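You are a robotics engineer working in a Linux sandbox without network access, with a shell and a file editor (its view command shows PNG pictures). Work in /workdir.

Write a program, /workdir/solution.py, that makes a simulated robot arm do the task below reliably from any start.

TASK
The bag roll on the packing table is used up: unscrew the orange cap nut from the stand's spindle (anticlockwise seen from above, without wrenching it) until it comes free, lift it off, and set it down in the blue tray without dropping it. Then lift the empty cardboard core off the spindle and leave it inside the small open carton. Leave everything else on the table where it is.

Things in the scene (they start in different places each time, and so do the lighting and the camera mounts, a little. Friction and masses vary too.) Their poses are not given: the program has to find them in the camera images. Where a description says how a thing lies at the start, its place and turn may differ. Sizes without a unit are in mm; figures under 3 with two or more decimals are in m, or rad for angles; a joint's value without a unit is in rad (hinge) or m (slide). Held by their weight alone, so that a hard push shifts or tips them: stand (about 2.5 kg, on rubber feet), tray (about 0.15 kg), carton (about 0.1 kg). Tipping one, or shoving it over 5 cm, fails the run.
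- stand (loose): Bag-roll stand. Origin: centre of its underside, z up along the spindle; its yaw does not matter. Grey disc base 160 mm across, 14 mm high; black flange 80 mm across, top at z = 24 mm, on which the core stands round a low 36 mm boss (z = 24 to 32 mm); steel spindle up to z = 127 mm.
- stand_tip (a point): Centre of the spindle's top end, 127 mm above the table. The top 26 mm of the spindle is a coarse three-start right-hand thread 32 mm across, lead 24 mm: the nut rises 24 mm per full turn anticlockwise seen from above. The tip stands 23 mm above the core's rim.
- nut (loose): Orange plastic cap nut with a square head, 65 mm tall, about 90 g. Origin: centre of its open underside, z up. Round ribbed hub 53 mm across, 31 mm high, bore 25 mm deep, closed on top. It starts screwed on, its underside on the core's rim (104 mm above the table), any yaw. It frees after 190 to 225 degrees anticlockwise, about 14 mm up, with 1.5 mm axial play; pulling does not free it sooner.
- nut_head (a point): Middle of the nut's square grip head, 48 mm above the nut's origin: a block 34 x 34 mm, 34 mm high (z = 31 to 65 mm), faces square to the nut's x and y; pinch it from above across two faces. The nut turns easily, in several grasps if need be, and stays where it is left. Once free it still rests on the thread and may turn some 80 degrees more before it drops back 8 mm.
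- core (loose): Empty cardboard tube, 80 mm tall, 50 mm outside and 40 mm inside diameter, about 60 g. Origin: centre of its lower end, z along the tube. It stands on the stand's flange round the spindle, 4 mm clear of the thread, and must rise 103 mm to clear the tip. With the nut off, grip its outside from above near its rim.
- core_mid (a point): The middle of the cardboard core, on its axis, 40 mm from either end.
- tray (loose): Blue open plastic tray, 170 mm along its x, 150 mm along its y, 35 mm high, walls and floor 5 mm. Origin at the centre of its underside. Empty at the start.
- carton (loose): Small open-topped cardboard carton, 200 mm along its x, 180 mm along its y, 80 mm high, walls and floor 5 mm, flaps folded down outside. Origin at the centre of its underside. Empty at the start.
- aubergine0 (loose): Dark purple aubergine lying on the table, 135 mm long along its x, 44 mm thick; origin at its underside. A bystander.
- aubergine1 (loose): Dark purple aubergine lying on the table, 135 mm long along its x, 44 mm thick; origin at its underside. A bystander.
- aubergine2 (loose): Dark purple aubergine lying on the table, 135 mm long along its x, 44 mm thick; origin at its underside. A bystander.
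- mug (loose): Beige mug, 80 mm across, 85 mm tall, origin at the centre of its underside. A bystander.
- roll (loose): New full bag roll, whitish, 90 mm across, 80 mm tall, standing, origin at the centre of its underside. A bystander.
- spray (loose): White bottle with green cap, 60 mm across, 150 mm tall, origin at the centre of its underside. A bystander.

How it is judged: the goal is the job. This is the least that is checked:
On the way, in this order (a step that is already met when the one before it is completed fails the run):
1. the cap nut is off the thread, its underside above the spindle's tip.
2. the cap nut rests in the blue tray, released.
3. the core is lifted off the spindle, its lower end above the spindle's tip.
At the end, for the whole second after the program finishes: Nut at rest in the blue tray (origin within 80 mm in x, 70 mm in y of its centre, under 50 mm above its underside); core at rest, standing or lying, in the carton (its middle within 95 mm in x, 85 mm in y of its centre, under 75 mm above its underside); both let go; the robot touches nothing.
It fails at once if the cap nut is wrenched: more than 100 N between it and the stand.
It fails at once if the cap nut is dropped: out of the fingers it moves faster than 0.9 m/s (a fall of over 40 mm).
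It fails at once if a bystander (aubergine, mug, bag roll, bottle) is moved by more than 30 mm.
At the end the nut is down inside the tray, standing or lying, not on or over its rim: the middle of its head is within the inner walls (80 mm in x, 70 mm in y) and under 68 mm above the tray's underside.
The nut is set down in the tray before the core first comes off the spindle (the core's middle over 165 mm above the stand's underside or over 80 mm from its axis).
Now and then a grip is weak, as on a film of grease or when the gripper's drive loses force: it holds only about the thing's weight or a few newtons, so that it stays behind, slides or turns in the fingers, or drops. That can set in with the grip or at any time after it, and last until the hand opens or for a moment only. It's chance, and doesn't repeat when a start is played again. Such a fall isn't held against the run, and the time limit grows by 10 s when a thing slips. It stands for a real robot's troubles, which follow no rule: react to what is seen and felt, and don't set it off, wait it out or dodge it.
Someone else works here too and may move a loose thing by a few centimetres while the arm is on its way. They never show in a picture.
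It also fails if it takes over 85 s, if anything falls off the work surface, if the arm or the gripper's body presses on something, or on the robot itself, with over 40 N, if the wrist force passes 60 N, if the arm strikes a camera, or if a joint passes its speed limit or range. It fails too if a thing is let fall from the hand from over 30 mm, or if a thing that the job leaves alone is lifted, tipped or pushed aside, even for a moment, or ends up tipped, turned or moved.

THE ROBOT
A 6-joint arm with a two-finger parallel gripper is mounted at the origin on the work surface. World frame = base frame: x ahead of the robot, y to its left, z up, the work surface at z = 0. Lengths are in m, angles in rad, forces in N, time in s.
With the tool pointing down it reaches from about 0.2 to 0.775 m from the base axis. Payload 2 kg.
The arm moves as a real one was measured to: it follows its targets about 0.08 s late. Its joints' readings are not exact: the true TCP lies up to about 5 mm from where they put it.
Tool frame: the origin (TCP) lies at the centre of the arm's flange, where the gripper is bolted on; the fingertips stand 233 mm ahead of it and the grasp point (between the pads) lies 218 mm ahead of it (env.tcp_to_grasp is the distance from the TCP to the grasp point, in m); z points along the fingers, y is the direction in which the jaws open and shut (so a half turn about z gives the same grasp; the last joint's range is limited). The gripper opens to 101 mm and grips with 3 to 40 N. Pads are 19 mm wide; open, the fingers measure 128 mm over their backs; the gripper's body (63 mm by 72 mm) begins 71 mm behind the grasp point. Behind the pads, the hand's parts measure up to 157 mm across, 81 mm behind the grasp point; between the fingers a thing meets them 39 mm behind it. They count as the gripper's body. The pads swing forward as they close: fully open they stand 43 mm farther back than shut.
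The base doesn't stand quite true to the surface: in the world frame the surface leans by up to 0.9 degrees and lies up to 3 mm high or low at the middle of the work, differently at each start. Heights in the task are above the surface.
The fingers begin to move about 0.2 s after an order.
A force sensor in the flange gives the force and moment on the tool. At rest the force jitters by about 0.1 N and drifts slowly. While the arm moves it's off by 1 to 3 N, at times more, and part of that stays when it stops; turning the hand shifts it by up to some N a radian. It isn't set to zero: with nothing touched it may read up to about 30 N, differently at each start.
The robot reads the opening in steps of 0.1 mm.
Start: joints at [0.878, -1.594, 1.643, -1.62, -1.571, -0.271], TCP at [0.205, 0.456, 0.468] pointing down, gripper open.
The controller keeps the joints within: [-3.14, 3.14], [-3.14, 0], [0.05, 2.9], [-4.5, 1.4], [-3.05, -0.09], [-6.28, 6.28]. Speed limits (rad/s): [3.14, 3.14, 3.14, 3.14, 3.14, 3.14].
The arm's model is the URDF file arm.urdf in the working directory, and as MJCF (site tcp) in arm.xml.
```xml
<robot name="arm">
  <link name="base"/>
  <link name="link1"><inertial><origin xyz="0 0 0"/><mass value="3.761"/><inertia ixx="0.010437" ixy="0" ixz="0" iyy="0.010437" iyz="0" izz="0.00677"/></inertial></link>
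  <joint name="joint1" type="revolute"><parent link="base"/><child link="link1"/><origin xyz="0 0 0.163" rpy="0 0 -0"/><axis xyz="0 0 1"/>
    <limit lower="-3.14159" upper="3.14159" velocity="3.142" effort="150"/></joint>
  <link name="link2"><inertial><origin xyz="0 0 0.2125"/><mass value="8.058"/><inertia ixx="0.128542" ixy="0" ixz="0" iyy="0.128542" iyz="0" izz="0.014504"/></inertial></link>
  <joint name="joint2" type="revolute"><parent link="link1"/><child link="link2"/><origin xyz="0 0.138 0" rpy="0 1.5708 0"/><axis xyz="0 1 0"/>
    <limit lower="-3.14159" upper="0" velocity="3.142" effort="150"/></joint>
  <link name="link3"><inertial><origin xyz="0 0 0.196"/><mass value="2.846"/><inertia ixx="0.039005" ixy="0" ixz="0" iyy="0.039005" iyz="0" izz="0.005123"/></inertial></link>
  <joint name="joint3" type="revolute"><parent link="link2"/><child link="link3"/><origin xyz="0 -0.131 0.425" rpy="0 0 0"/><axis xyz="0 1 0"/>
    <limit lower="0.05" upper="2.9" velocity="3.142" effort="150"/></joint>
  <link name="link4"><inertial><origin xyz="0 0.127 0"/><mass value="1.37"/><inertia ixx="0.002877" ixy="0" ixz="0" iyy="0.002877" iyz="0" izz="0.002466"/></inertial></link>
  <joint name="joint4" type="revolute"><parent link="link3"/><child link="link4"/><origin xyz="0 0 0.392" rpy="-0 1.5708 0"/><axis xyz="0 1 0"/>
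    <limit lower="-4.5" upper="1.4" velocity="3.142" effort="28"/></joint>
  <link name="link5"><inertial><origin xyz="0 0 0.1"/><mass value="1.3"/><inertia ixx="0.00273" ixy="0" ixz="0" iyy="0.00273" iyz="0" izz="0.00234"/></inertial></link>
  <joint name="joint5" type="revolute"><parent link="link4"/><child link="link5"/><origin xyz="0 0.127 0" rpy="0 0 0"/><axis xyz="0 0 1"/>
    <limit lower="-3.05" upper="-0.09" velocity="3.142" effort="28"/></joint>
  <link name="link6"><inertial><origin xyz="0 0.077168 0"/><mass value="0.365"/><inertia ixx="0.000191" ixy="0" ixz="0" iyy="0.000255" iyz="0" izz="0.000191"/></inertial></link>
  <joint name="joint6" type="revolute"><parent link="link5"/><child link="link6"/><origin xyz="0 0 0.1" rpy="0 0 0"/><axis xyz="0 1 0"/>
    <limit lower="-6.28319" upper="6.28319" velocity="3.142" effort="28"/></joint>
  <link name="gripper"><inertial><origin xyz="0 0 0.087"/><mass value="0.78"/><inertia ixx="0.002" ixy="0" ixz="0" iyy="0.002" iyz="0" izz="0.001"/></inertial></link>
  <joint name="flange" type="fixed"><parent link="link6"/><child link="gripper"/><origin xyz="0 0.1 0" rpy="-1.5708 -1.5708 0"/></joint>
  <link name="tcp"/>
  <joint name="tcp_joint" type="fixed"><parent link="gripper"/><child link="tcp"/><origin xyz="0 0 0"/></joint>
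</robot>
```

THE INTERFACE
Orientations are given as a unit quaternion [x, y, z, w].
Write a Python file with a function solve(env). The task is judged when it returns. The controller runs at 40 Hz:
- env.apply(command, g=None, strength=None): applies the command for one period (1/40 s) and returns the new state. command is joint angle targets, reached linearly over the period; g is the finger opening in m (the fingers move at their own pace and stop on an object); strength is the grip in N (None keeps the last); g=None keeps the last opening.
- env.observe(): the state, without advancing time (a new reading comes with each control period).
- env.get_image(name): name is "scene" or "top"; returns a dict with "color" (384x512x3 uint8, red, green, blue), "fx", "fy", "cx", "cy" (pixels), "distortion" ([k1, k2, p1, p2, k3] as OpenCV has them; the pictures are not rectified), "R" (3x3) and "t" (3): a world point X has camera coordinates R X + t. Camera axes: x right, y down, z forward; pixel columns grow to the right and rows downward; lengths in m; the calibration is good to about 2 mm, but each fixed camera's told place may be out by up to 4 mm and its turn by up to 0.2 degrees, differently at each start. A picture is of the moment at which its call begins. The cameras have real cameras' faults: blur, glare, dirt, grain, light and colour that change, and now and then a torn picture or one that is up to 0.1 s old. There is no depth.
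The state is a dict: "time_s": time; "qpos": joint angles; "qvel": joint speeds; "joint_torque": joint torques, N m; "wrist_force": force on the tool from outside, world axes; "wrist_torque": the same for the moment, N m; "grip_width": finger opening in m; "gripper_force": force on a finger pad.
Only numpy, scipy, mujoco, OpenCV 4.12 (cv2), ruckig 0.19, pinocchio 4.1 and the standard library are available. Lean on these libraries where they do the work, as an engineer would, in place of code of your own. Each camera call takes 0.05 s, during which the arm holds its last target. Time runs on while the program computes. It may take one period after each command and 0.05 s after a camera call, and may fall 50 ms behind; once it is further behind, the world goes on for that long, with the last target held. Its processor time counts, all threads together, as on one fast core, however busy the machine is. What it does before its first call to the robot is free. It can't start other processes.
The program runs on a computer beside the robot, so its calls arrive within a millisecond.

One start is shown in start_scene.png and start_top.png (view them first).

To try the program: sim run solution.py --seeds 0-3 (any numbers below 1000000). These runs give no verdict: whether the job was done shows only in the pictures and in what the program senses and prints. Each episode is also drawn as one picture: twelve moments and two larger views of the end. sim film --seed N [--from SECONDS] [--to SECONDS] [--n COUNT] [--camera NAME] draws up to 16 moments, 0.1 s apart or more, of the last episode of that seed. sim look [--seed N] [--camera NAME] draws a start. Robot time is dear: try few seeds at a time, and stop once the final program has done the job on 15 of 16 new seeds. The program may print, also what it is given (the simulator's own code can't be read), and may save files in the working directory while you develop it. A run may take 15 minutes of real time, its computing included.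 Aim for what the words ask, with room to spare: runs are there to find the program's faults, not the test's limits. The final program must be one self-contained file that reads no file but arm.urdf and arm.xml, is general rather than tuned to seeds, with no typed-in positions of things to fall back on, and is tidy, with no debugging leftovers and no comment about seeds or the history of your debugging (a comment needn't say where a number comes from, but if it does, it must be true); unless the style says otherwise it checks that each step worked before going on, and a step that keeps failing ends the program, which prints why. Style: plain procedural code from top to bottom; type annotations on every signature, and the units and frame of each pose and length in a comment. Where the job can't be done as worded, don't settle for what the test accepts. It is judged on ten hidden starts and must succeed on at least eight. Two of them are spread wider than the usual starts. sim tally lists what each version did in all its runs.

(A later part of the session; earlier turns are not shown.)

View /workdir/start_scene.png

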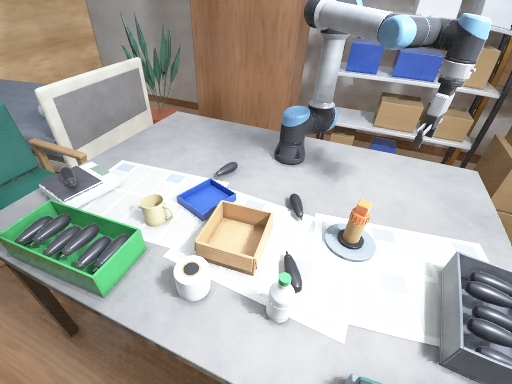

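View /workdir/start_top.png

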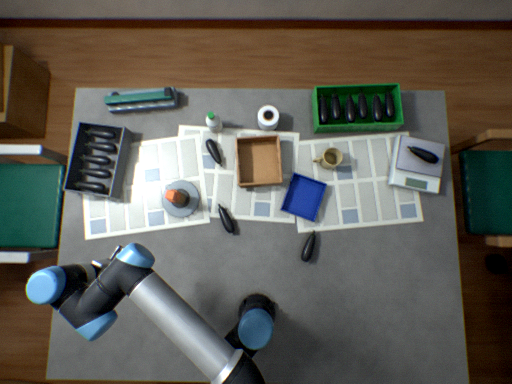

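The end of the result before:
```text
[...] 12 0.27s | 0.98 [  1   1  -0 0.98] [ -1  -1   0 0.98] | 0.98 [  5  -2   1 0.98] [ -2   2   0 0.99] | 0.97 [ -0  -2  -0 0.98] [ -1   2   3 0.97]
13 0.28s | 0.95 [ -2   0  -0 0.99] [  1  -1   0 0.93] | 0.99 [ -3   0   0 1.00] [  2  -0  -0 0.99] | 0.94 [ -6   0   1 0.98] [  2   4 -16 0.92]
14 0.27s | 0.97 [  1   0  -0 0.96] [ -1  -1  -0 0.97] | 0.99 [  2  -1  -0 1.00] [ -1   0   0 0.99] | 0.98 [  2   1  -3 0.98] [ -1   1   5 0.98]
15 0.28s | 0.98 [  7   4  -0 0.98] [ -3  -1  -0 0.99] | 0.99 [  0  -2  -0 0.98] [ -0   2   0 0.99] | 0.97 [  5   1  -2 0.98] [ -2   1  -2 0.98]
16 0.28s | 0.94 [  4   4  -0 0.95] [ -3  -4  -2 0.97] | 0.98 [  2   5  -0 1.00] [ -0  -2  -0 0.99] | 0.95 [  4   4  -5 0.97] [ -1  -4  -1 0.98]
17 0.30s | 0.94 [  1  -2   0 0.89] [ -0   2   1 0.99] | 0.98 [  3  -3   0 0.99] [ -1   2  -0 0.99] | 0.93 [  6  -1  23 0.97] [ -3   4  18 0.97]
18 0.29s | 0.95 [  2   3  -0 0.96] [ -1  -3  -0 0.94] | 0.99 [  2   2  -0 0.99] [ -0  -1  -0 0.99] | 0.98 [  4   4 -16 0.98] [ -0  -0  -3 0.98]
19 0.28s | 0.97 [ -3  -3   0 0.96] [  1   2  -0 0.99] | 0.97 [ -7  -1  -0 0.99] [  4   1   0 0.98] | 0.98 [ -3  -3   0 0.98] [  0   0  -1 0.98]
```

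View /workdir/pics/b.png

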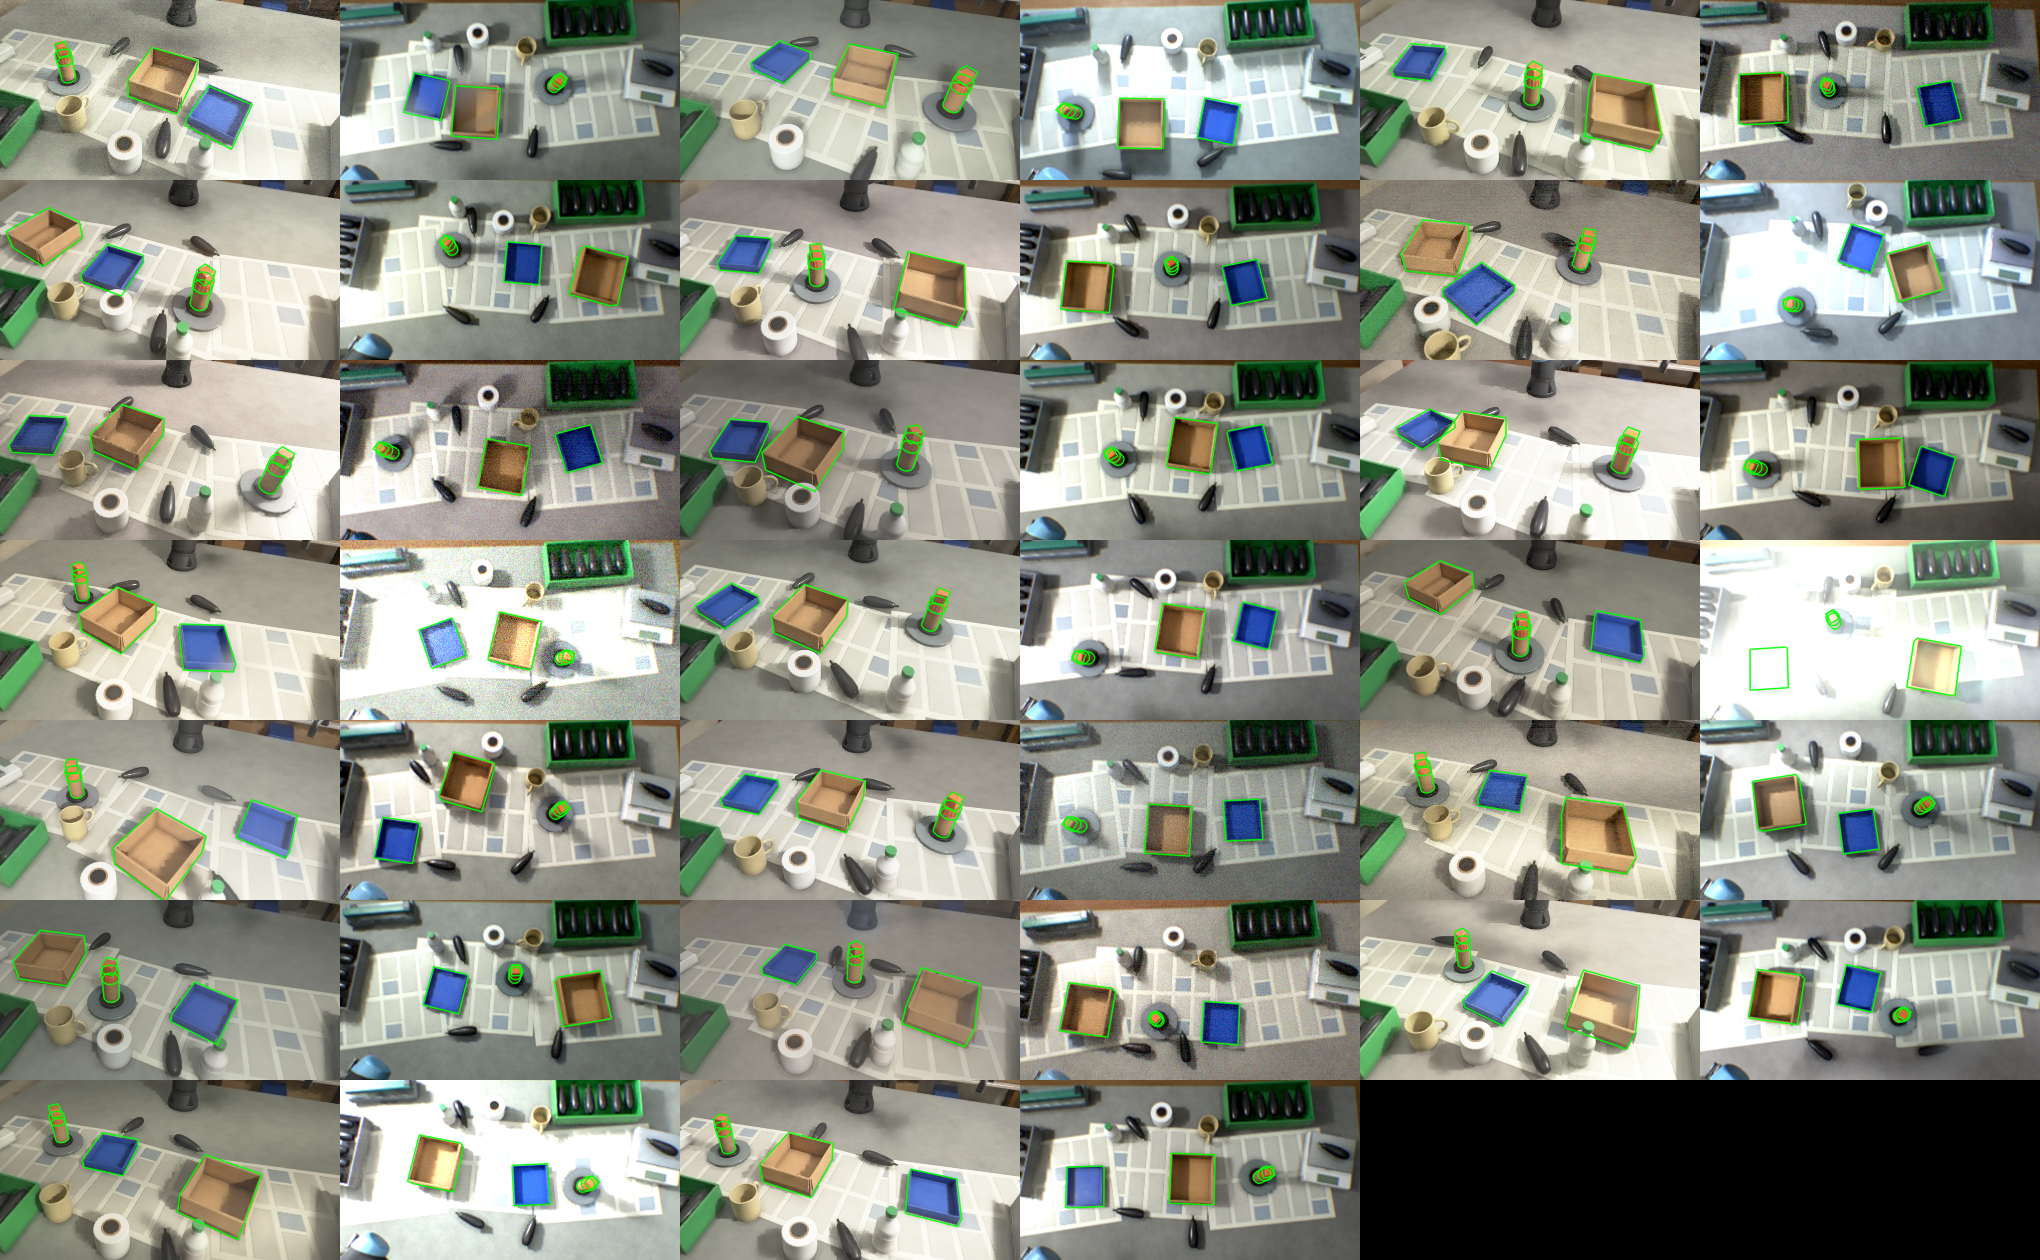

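```bash
cd /workdir; python - <<'E'
s=open('dev/p1.py').read()
s=s[:s.index('def find_stand')]+'''def find_stand(views: list[View]) -> tuple[Array, float]:
    """Thing pose and match of the loaded stand, searched for all over the table."""
    fits = [fit(views, "warm", STAND_WITH_NUT, guesses_round(place, 0.01, np.zeros(1)))
            for place in blobs(views, "red", NUT_SEAT + HUB_HEIGHT, 2 * HUB_RADIUS, 3)]
    return max(fits, key=lambda found: found[1])


def head_yaw(views: list[View], nut: Array) -> float:
    """World heading (rad) of a face of the head of an upright nut, given its rough thing pose.

    The outline may shift in each picture on its own, so that the cameras' errors don't count.
    """
    yaws = np.linspace(0, np.pi / 2, 30, endpoint=False)
    zoom, slack = 6, 3  # the slack is in pixels
    misfit = np.zeros(len(yaws))
    for view in views:
        corners = project(view, placed([cylinder(HUB_RADIUS, HUB_HEIGHT + 0.01, NUT_HEIGHT)], nut)[0])
        low, high = (corners.min(0) - 2).astype(int), (corners.max(0) + 4).astype(int)
        area = np.s_[low[1] - slack:high[1] + slack, low[0] - slack:high[0] + slack]
        if view["clear"][area].mean() < 0.9 or view["warm"][area].std() < 0.02:
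            continue
        seen = cv2.resize(view["warm"][area].astype(np.float32), None, fx=zoom, fy=zoom, interpolation=cv2.INTER_CUBIC)
        window = (*(low * zoom).tolist(), *((high - low) * zoom).tolist())
        enlarged = dict(view, K=view["K"] * [[zoom], [zoom], [1]])
        for i, yaw in enumerate(yaws):
            drawn = cv2.GaussianBlur(outline(enlarged, placed(NUT, np.r_[nut[:3], yaw, 0]), window), (0, 0), 0.8 * zoom)
            match = max(cv2.matchTemplate(seen, np.minimum(drawn, cap), cv2.TM_CCOEFF_NORMED).max()
                        for cap in (0.6, 0.8, 1.0))  # the colour map saturates on a vivid nut
            misfit[i] += np.log(1.001 - match)
    return float(yaws[misfit.argmin()])
'''
open('dev/p1.py','w').write(s)
E
cat > dev/ty.py <<'E'
import sys,pickle,time; sys.path[:0]=['dev','.']
from p1 import *
cv2.setNumThreads(1);T=[]
for s in range(20):
    st,ims=pickle.load(open(f'data/s{s}.pkl','rb'))
    V=[make_view(ims[n],np.array([[0,0,0,.05]])) for n in ('scene','top')]
    c=find_box(V,'warm',CARTON,CARTON_SIZE);V=without(V,placed(CARTON,c[0]));sd,m=find_stand(V)
    n=sd+[0,0,NUT_SEAT,0,0];t=time.process_time()
    y=[head_yaw(v,n) for v in (V,V[:1],V[1:])]
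    print(s,sd[:2].round(3),round(m,2),np.degrees(y).round(),round((time.process_time()-t)/2,2))
E
python dev/ty.py
```

```text
0 [ 0.586 -0.265] 0.97 [48. 48. 51.] 0.24
1 [0.482 0.418] 0.97 [45. 45. 45.] 0.25
2 [0.572 0.094] 0.98 [45. 45. 60.] 0.22
3 [0.637 0.2  ] 0.92 [33. 33. 48.] 0.25
4 [0.581 0.016] 0.97 [30. 30. 42.] 0.22
5 [0.416 0.232] 0.96 [9. 9. 3.] 0.23
6 [0.557 0.416] 0.92 [60. 63. 39.] 0.27
7 [0.524 0.249] 0.92 [27. 27. 39.] 0.24
8 [0.477 0.366] 0.93 [75. 75. 66.] 0.24
9 [ 0.448 -0.287] 0.97 [66. 66. 72.] 0.21
10 [0.419 0.342] 0.96 [87. 87. 84.] 0.24
11 [0.6   0.092] 0.95 [33. 33.  0.] 0.13
12 [ 0.558 -0.273] 0.96 [27. 27. 30.] 0.23
13 [0.499 0.396] 0.93 [57. 57. 60.] 0.26
14 [ 0.561 -0.292] 0.98 [36. 36. 42.] 0.22
15 [ 0.613 -0.074] 0.97 [3. 3. 0.] 0.24
16 [0.453 0.078] 0.95 [36. 36. 69.] 0.22
17 [ 0.452 -0.175] 0.95 [72. 72. 72.] 0.22
18 [ 0.485 -0.364] 0.98 [36. 36. 42.] 0.23
19 [ 0.549 -0.374] 0.98 [9. 9. 6.] 0.23
```

```bash
cd /workdir; cat > dev/p2.py <<'E'


# ---------------------------------------------------------------- moving


def connect(env: Any) -> Robot:
    """Load the arm's model and read where the arm starts."""
    model = mujoco.MjModel.from_xml_path("arm.xml")
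    state = env.observe()
    robot = {"env": env, "model": model, "data": mujoco.MjData(model), "state": state,
             "joints": np.array(state["qpos"])}
    robot["target"] = hand_pose(robot)
    robot["start"] = robot["target"].copy()
    return robot


def flange(robot: Robot, joints: Array) -> tuple[Array, Array]:
    """World position (m) and rotation matrix of the TCP at the joint angles (rad)."""
    robot["data"].qpos[:] = joints
    mujoco.mj_kinematics(robot["model"], robot["data"])
    site = robot["data"].site("tcp")
    return site.xpos.copy(), site.xmat.reshape(3, 3).copy()


def hand_pose(robot: Robot) -> Array:
    """The hand pose by the joints' readings; its yaw counts whole turns of the wrist."""
    joints = robot["state"]["qpos"]
    position, turn = flange(robot, joints)
    return np.r_[position + robot["env"].tcp_to_grasp * turn[:, 2], joints[0] - joints[5] + YAW_AT_ZERO]


def step(robot: Robot, target: Array, opening: float | None = None, strength: float | None = None) -> None:
    """Command a hand pose for one period, with the fingers' opening (m) and strength (N) if given."""
    down = np.array([0.0, 0.0, -1.0])
    wanted = np.column_stack([np.cross(heading(target[3]), down), heading(target[3]), down])
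    model, data, joints, jacobian = robot["model"], robot["data"], robot["joints"].copy(), np.zeros((6, 6))
    for _ in range(3):
        position, turn = flange(robot, joints)
        mujoco.mj_comPos(model, data)
        mujoco.mj_jacSite(model, data, jacobian[:3], jacobian[3:], model.site("tcp").id)
        error = np.r_[target[:3] - robot["env"].tcp_to_grasp * down - position,
                      Rotation.from_matrix(wanted @ turn.T).as_rotvec()]
        joints += np.linalg.solve(jacobian, error)
    beyond_range = (joints < model.jnt_range[:, 0]).any() or (joints > model.jnt_range[:, 1]).any()
    if beyond_range or np.abs(joints - robot["joints"]).max() > JOINT_SPEED * PERIOD:
        raise RuntimeError(f"the arm cannot follow to {target.round(3)}")
    robot["joints"], robot["target"] = joints, np.array(target)
    robot["state"] = robot["env"].apply(joints, opening, strength)


def path(start: Array, goal: Array, speed: float, turn_speed: float = 2.0) -> list[Array]:
    """Hand poses, one a period, on a smooth straight line; top speeds in m/s and rad/s."""
    request, trajectory = ruckig.InputParameter(1), ruckig.Trajectory(1)
    length, angle = np.linalg.norm(goal[:3] - start[:3]) + 1e-4, abs(goal[3] - start[3]) + 1e-3
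    request.target_position = [1.0]
    request.max_velocity = [min(speed / length, turn_speed / angle)]
    request.max_acceleration = [min(1.0 / length, 8.0 / angle)]
    request.max_jerk = [min(8.0 / length, 60.0 / angle)]
    ruckig.Ruckig(1).calculate(request, trajectory)
    times = np.arange(PERIOD, trajectory.duration + PERIOD, PERIOD).clip(0, trajectory.duration)
    return [start + (goal - start) * trajectory.at_time(time)[0][0] for time in times]
E
cat > dev/log.py <<'E'


_solve = solve
def solve(env):
    import pickle, time, sys
    L=[];I=[]
    class W:
        tcp_to_grasp=env.tcp_to_grasp
        g=None
        def observe(s): return env.observe()
        def get_image(s,n):
            i=env.get_image(n); I.append((env.observe(),n,i)); return i
        def apply(s,c,g=None,strength=None):
            f=sys._getframe(2); names=[]
            while f and f.f_code.co_name!='solve': names.append(f.f_code.co_name); f=f.f_back
            if 'FAULT' in globals(): g,strength=FAULT(names,g,strength,env)
            st=env.apply(c,g,strength); L.append((np.array(c),g,strength,st,'<'.join(names))); return st
    try: _solve(W())
    finally:
        print('T=%.1f'%env.observe()['time_s'])
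        pickle.dump((L,I),open('/workdir/data/run.pkl','wb'))
E
python - <<'E'
import mujoco,numpy as np
m=mujoco.MjModel.from_xml_path('arm.xml');d=mujoco.MjData(m)
d.qpos[:]=[0.878, -1.594, 1.643, -1.62, -1.571, -0.271];mujoco.mj_kinematics(m,d);R=d.site('tcp').xmat.reshape(3,3);print(R,np.arctan2(R[1,1],R[0,1])-.878-.271, d.xpos)
E
```

```text
[[ 4.09396648e-01  9.12356456e-01  2.85462496e-04]
 [ 9.12356491e-01 -4.09396670e-01  1.94780969e-05]
 [ 1.34638363e-04  2.52469293e-04 -9.99999959e-01]] -1.5707926908263516 [[ 0.          0.          0.        ]
 [ 0.          0.          0.163     ]
 [-0.1061859   0.08813941  0.163     ]
 [-0.01168317 -0.00311539  0.58788563]
 [ 0.23838328  0.29815204  0.56868388]
 [ 0.14066148  0.37926584  0.56868388]
 [ 0.20453061  0.45621214  0.56870351]
 [ 0.20455882  0.45621424  0.46870351]]
```

```bash
cd /workdir; cat > dev/e1.py <<'E'

YAW_AT_ZERO=-np.pi/2; JOINT_SPEED=2.8
def solve(env):
    r=connect(env)
    V=[make_view([env.get_image(n) for _ in range(5)],np.array([[0,0,0,.05]])) for n in ('scene','top')]
    c=find_box(V,'warm',CARTON,CARTON_SIZE);V=without(V,placed(CARTON,c[0]));sd,m=find_stand(V)
    yaw=head_yaw(V,sd+[0,0,NUT_SEAT,0,0])-np.pi
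    print(sd,yaw)
    def mv(g,v,o=None,s=None):
        for p in path(r['target'],np.array(g),v): step(r,p,o,s)
    def wait(t,o=None,s=None):
        F=[]
        for _ in range(int(t*40)): step(r,r['target'],o,s); F.append(r['state']['wrist_force'])
        return np.mean(F[-5:],0)
    def probe():
        for p in path(r['target'],r['target']-[0,0,.045,0],.012):
            step(r,p)
            if r['state']['wrist_force'][2]-f0[2]>3: break
        h=hand_pose(r);print('touch',h,r['target']);return h
    def close(): wait(1.5,0,5)
    def comply(t,s,w=0):
        for _ in range(int(t*40)):
            f=r['state']['wrist_force']-f0
            step(r,r['target']+np.r_[np.clip(f*0.0005,-.01,.01)*PERIOD+[0,0,LEAD*w*PERIOD],w*PERIOD],0,s)
        print(r['target'])
    mv([*sd[:2],.2,yaw],.4,0,10); f0=wait(.5)
    h=probe()
    mv(h+[0,0,.01,0],.1); wait(1.2,.065)
    mv(h-[0,0,.031,0],.1); f0=wait(.5)
    close(); comply(2.5,5); wait(1,.07)
    mv(r['target']+[0,0,0,np.pi/2],.1); f0=wait(.5)
    close(); comply(2.5,5); comply(1,20); comply(4.3,20,1.0); wait(.5)
    for p in path(r['target'],r['target']+[0,0,.04,0],.02):
        step(r,p)
        if r['state']['wrist_force'][2]-f0[2]<-10: break
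    wait(.5)
    for n in ('scene','top'): env.get_image(n)
E
cat dev/p1.py dev/p2.py dev/e1.py dev/log.py > dev/run.py; sim run dev/run.py --seeds 0
cat > dev/plot.py <<'E'
import pickle,sys,numpy as np,cv2,mujoco
L,I=pickle.load(open(sys.argv[1],'rb'))
t0,t1=(float(sys.argv[2]),float(sys.argv[3])) if len(sys.argv)>2 else (0,999)
L=[l for l in L if t0<=l[3]['time_s']<=t1]
m=mujoco.MjModel.from_xml_path('arm.xml');d=mujoco.MjData(m)
def fk(q): d.qpos[:]=q;mujoco.mj_kinematics(m,d);s=d.site('tcp');return s.xpos+.2185*s.xmat.reshape(3,3)[:,2]
g=lambda k:np.array([l[3][k] for l in L]).reshape(len(L),-1)
t=g('time_s')[:,0];P=np.array([fk(q) for q in g('qpos')])*1e3
xy=(P[:,:2]-np.median(P[:,:2],0)).clip(-12,12)
rows=[('F',g('wrist_force')-g('wrist_force')[0]),('M',g('wrist_torque')-g('wrist_torque')[0]),('xy',xy),('z',P[:,2:]),('w, gf',np.c_[g('grip_width')*1e3,g('gripper_force')]),('q6',g('qpos')[:,5:])]
W,H=1800,200;im=np.full((H*len(rows)+20,W+70,3),255,np.uint8);X=lambda a:60+(a-t[0])/(t[-1]-t[0])*W
for s in range(int(t[0])+1,int(t[-1])+1):
    cv2.line(im,(int(X(s)),0),(int(X(s)),H*len(rows)),(225,225,225));cv2.putText(im,str(s),(int(X(s))-5,H*len(rows)+14),0,.4,(0,0,0))
for i,(n,v) in enumerate(rows):
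    lo,hi=v.min(),v.max()+1e-9;Y=lambda a:i*H+H-12-(a-lo)/(hi-lo)*(H-24)
    for a in np.linspace(lo,hi,5): cv2.line(im,(60,int(Y(a))),(W+60,int(Y(a))),(225,225,225));cv2.putText(im,'%.2f'%a,(0,int(Y(a))+4),0,.4,(0,0,0))
    cv2.putText(im,n,(70,i*H+25),0,.6,(0,0,0))
    for k in range(v.shape[1]): cv2.polylines(im,[np.c_[X(t),Y(v[:,k])].astype(np.int32)],False,[(0,0,255),(0,160,0),(255,0,0)][k],1,cv2.LINE_AA)
cv2.imwrite('pics/plot.png',im)
E
python dev/plot.py data/run.pkl; cp data/run.pkl data/e1.pkl
```

View /workdir/pics/plot.png

```text
seed 0: ran (28.38 s, 0.38 s of it while the program computed)
  peaks (forces smoothed over 0.04 s; joint_speed as a share of its limit): {'wrist_N': 13.49, 'joint_speed': 0.63}
  printed:
    [ 0.58614831 -0.2651273   0.          0.89316707  0.        ] -2.303834612632515
    touch [ 0.58615897 -0.26513359  0.18699706 -2.30385233] [ 0.58614831 -0.2651273   0.18609566 -2.30383461]
    [ 0.58664468 -0.26454946  0.15606602 -2.30385233]
    [ 0.58779217 -0.2656464   0.15672813 -0.733056  ]
    [ 0.58781556 -0.26574862  0.15683155 -0.733056  ]
    [ 0.58749453 -0.27313333  0.17236309  3.566944  ]
    T=27.1
seed 0 drawn, picture: /workdir/pics/film_21_0.png
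1 run
```

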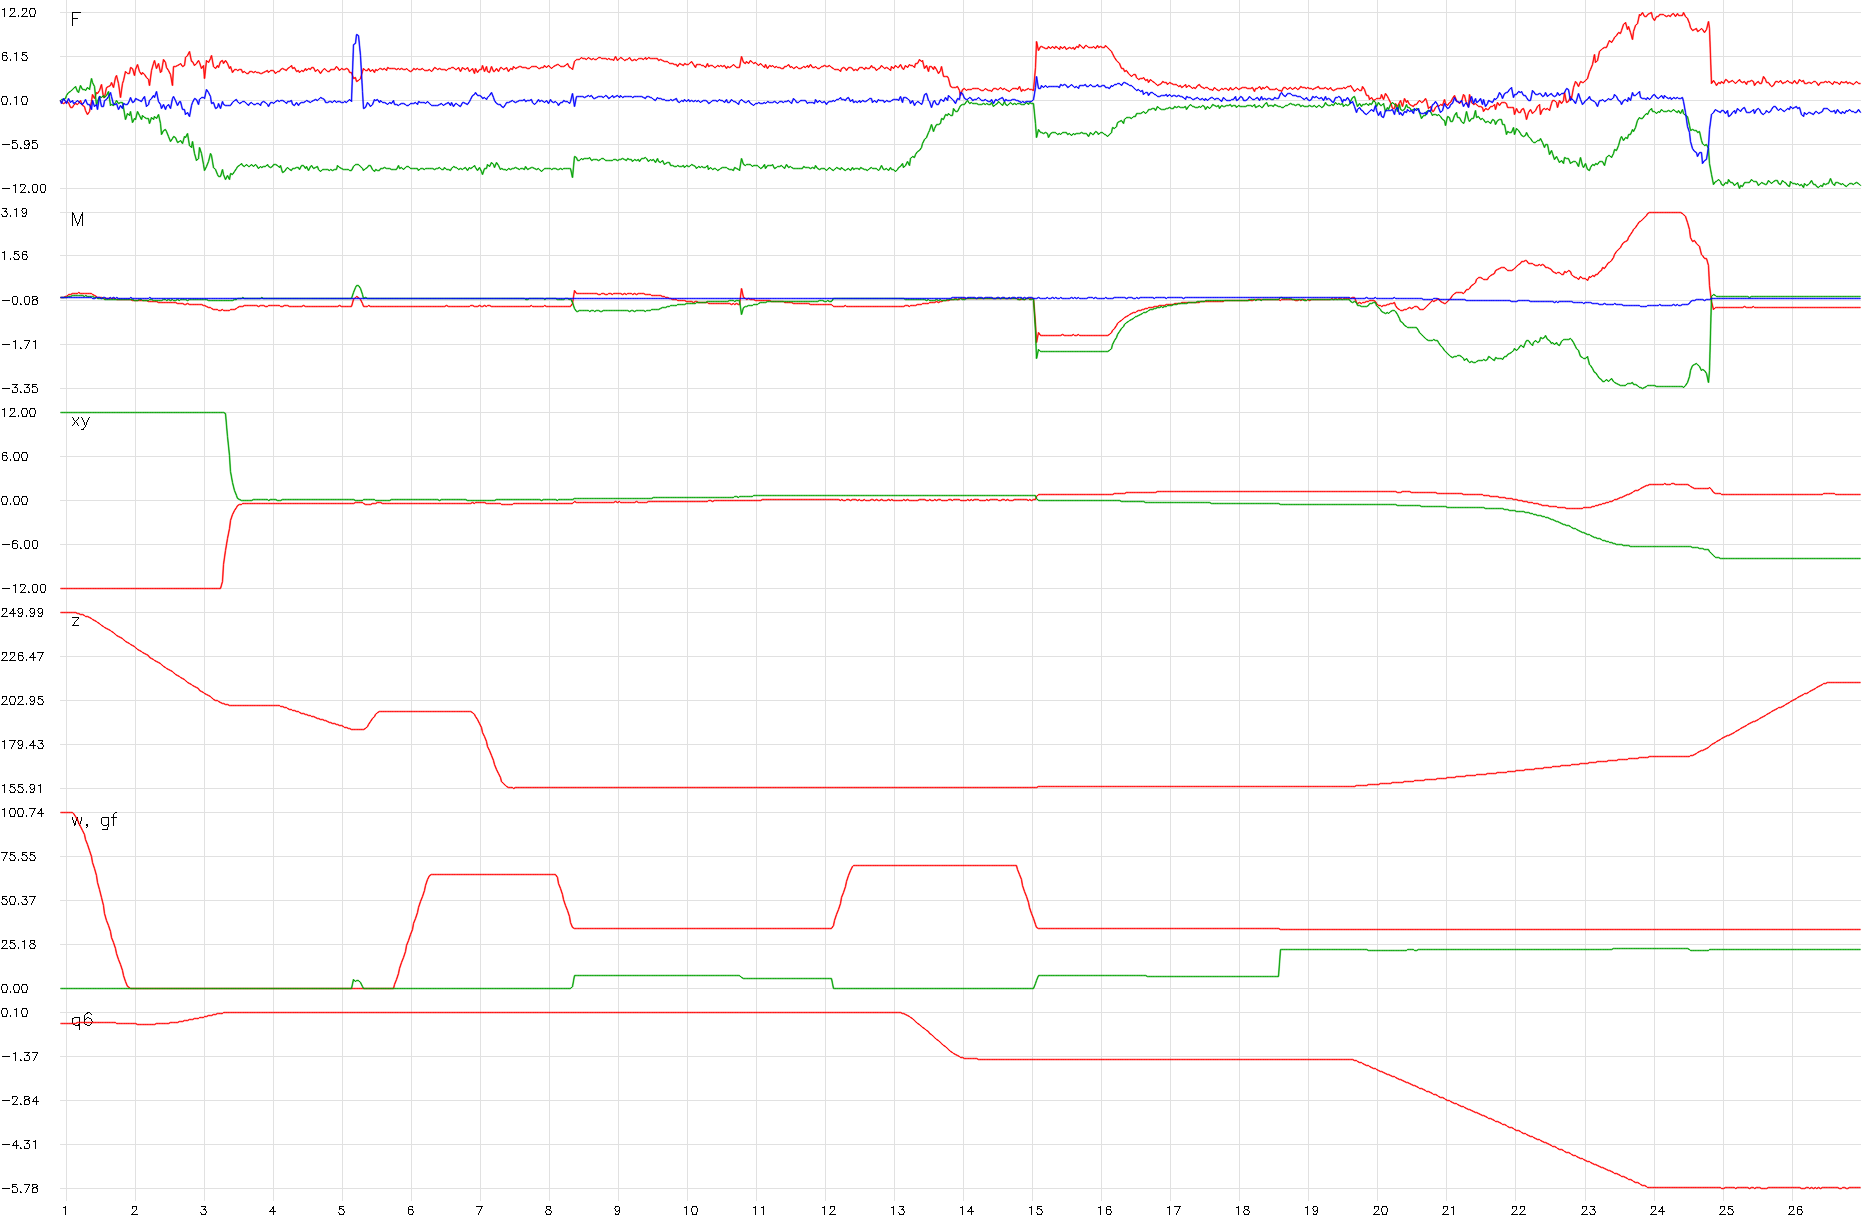

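```bash
cd /workdir; python - <<'E'
import pickle,numpy as np,mujoco
np.set_printoptions(precision=3,suppress=True,linewidth=150)
L,I=pickle.load(open('data/e1.pkl','rb'))
m=mujoco.MjModel.from_xml_path('arm.xml');d=mujoco.MjData(m)
def R(q): d.qpos[:]=q;mujoco.mj_kinematics(m,d);return d.site('tcp').xmat.reshape(3,3).copy()
for a,b in [(0,1.05),(2,2.3),(3.6,4),(4.5,5),(6,6.8),(7.7,8.1),(12.5,13),(13.4,13.6),(14.3,14.9),(15.3,16),(18,18.5),(26.5,27)]:
    S=[l[3] for l in L if a<=l[3]['time_s']<=b]
    print(a,np.mean([R(s['qpos']).T@s['wrist_force'] for s in S],0),np.mean([R(s['qpos']).T@s['wrist_torque'] for s in S],0),np.std([s['wrist_force'] for s in S],0),np.std([s['wrist_torque'] for s in S],0))
for l in L:
    s=l[3]
    if 5.05<s['time_s']<5.35 or 8.2<s['time_s']<8.45 or 15<s['time_s']<15.15 or 18.5<s['time_s']<18.7 or 27.05<s['time_s']: print(round(s['time_s'],3),s['grip_width'],s['gripper_force'],s['wrist_force'],l[1],l[2])
E
```

View /workdir/pics/film_21_0.png

```text
0 [5.521 0.224 7.703] [-0.057  0.181  0.049] [0.122 0.38  0.267] [0.038 0.018 0.004]
2 [ 6.952 -0.101  7.555] [-0.079  0.211  0.064] [0.912 0.392 0.416] [0.012 0.007 0.005]
3.6 [ 7.928 -1.104  8.064] [-0.043  0.246  0.071] [0.136 0.149 0.172] [0.005 0.004 0.004]
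4.5 [ 8.403 -1.052  7.689] [-0.044  0.261  0.074] [0.214 0.231 0.195] [0.005 0.007 0.004]
6 [ 8.437 -1.097  8.096] [-0.048  0.262  0.077] [0.147 0.11  0.188] [0.005 0.007 0.004]
7.7 [ 8.682 -1.263  7.765] [-0.034  0.271  0.077] [0.14  0.132 0.177] [0.005 0.004 0.005]
12.5 [ 8.592 -1.148  7.673] [-0.044  0.272  0.077] [0.16  0.155 0.158] [0.005 0.005 0.004]
13.4 [ 7.358 -0.307  7.602] [-0.081  0.228  0.07 ] [0.433 0.781 0.56 ] [0.02  0.008 0.005]
14.3 [5.828 0.426 7.625] [-0.086  0.167  0.055] [0.162 0.156 0.175] [0.005 0.005 0.004]
15.3 [6.684 7.433 5.66 ] [-2.453  0.476  0.059] [0.171 0.153 0.138] [0.005 0.003 0.005]
18 [5.729 0.701 7.387] [-0.148  0.167  0.043] [0.145 0.167 0.186] [0.007 0.008 0.005]
26.5 [ 8.406 -1.83   9.123] [-0.026  0.267  0.075] [0.141 0.213 0.202] [0.003 0.004 0.004]
5.058 -0.0 0.0 [ 7.07  -4.976 -7.921] None None
5.083 -0.0 0.0 [ 7.007 -4.924 -7.658] None None
5.108 -0.0 0.0 [ 6.544 -5.063 -7.505] None None
5.133 -0.0 0.0 [ 6.505 -5.11  -7.827] None None
5.158 0.0 4.668786574547994 [ 5.771 -4.605  0.114] None None
5.183 0.0 3.948543733858969 [ 5.828 -4.272  0.272] None None
5.208 0.0 4.495976796752075 [ 5.378 -4.213  1.459] None None
5.233 0.0 4.24527870514229 [ 5.459 -4.222  1.313] None None
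5.258 0.0 2.972043790286989 [ 5.774 -4.476 -1.386] None None
5.283 0.0 0.6535157882444764 [ 6.67  -4.806 -6.436] None None
5.308 0.0 0.0 [ 7.094 -5.106 -8.791] None None
5.333 -0.0 0.0 [ 6.763 -4.862 -8.647] None None
8.208 0.050553 0.0 [ 7.356 -4.764 -7.689] 0 5
8.233 0.047355 0.0 [ 7.561 -4.766 -7.767] 0 5
8.258 0.044157 0.0 [ 7.735 -4.771 -7.764] 0 5
8.283 0.040959 0.0 [ 7.222 -4.852 -8.017] 0 5
8.308 0.037761 0.0 [ 7.237 -4.873 -7.723] 0 5
8.333 0.034686 1.0702747106552124 [ 7.007 -6.044 -6.649] 0 5
8.358 0.033825 7.123186960816383 [ 8.081 -3.216 -8.476] 0 5
8.383 0.033825 7.2184257209300995 [ 8.356 -3.323 -7.049] 0 5
8.408 0.033825 7.189030945301056 [ 8.356 -3.703 -7.062] 0 5
8.433 0.033825 7.189245745539665 [ 8.354 -3.726 -7.067] 0 5
15.008 0.039606 0.0 [ 4.021  4.094 -7.537] 0 5
15.033 0.036531 2.6629605889320374 [ 7.216  1.321 -5.825] 0 5
15.058 0.034686 4.219247996807098 [10.799 -0.588 -4.319] 0 5
15.083 0.033825 6.926363110542297 [ 9.531  0.548 -5.942] 0 5
15.108 0.033825 7.079237513244152 [10.133  0.153 -5.964] 0 5
15.133 0.033825 7.08510797470808 [10.106  0.069 -5.535] 0 5
18.508 0.033825 6.676848158240318 [ 4.194  3.967 -7.279] 0 5
18.533 0.033825 6.6775162518024445 [ 4.385  3.813 -7.324] 0 5
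18.558 0.033825 6.6773997992277145 [ 4.065  3.739 -7.418] 0 5
18.583 0.033456 21.93643480539322 [ 4.068  3.67  -6.634] 0 20
18.608 0.033456 22.031597793102264 [ 3.967  3.516 -6.558] 0 20
18.633 0.033456 22.04125553369522 [ 4.45   3.57  -6.951] 0 20
18.658 0.033456 22.048408091068268 [ 4.514  3.799 -7.106] 0 20
18.683 0.033456 22.0524063706398 [ 4.188  3.891 -6.683] 0 20
```

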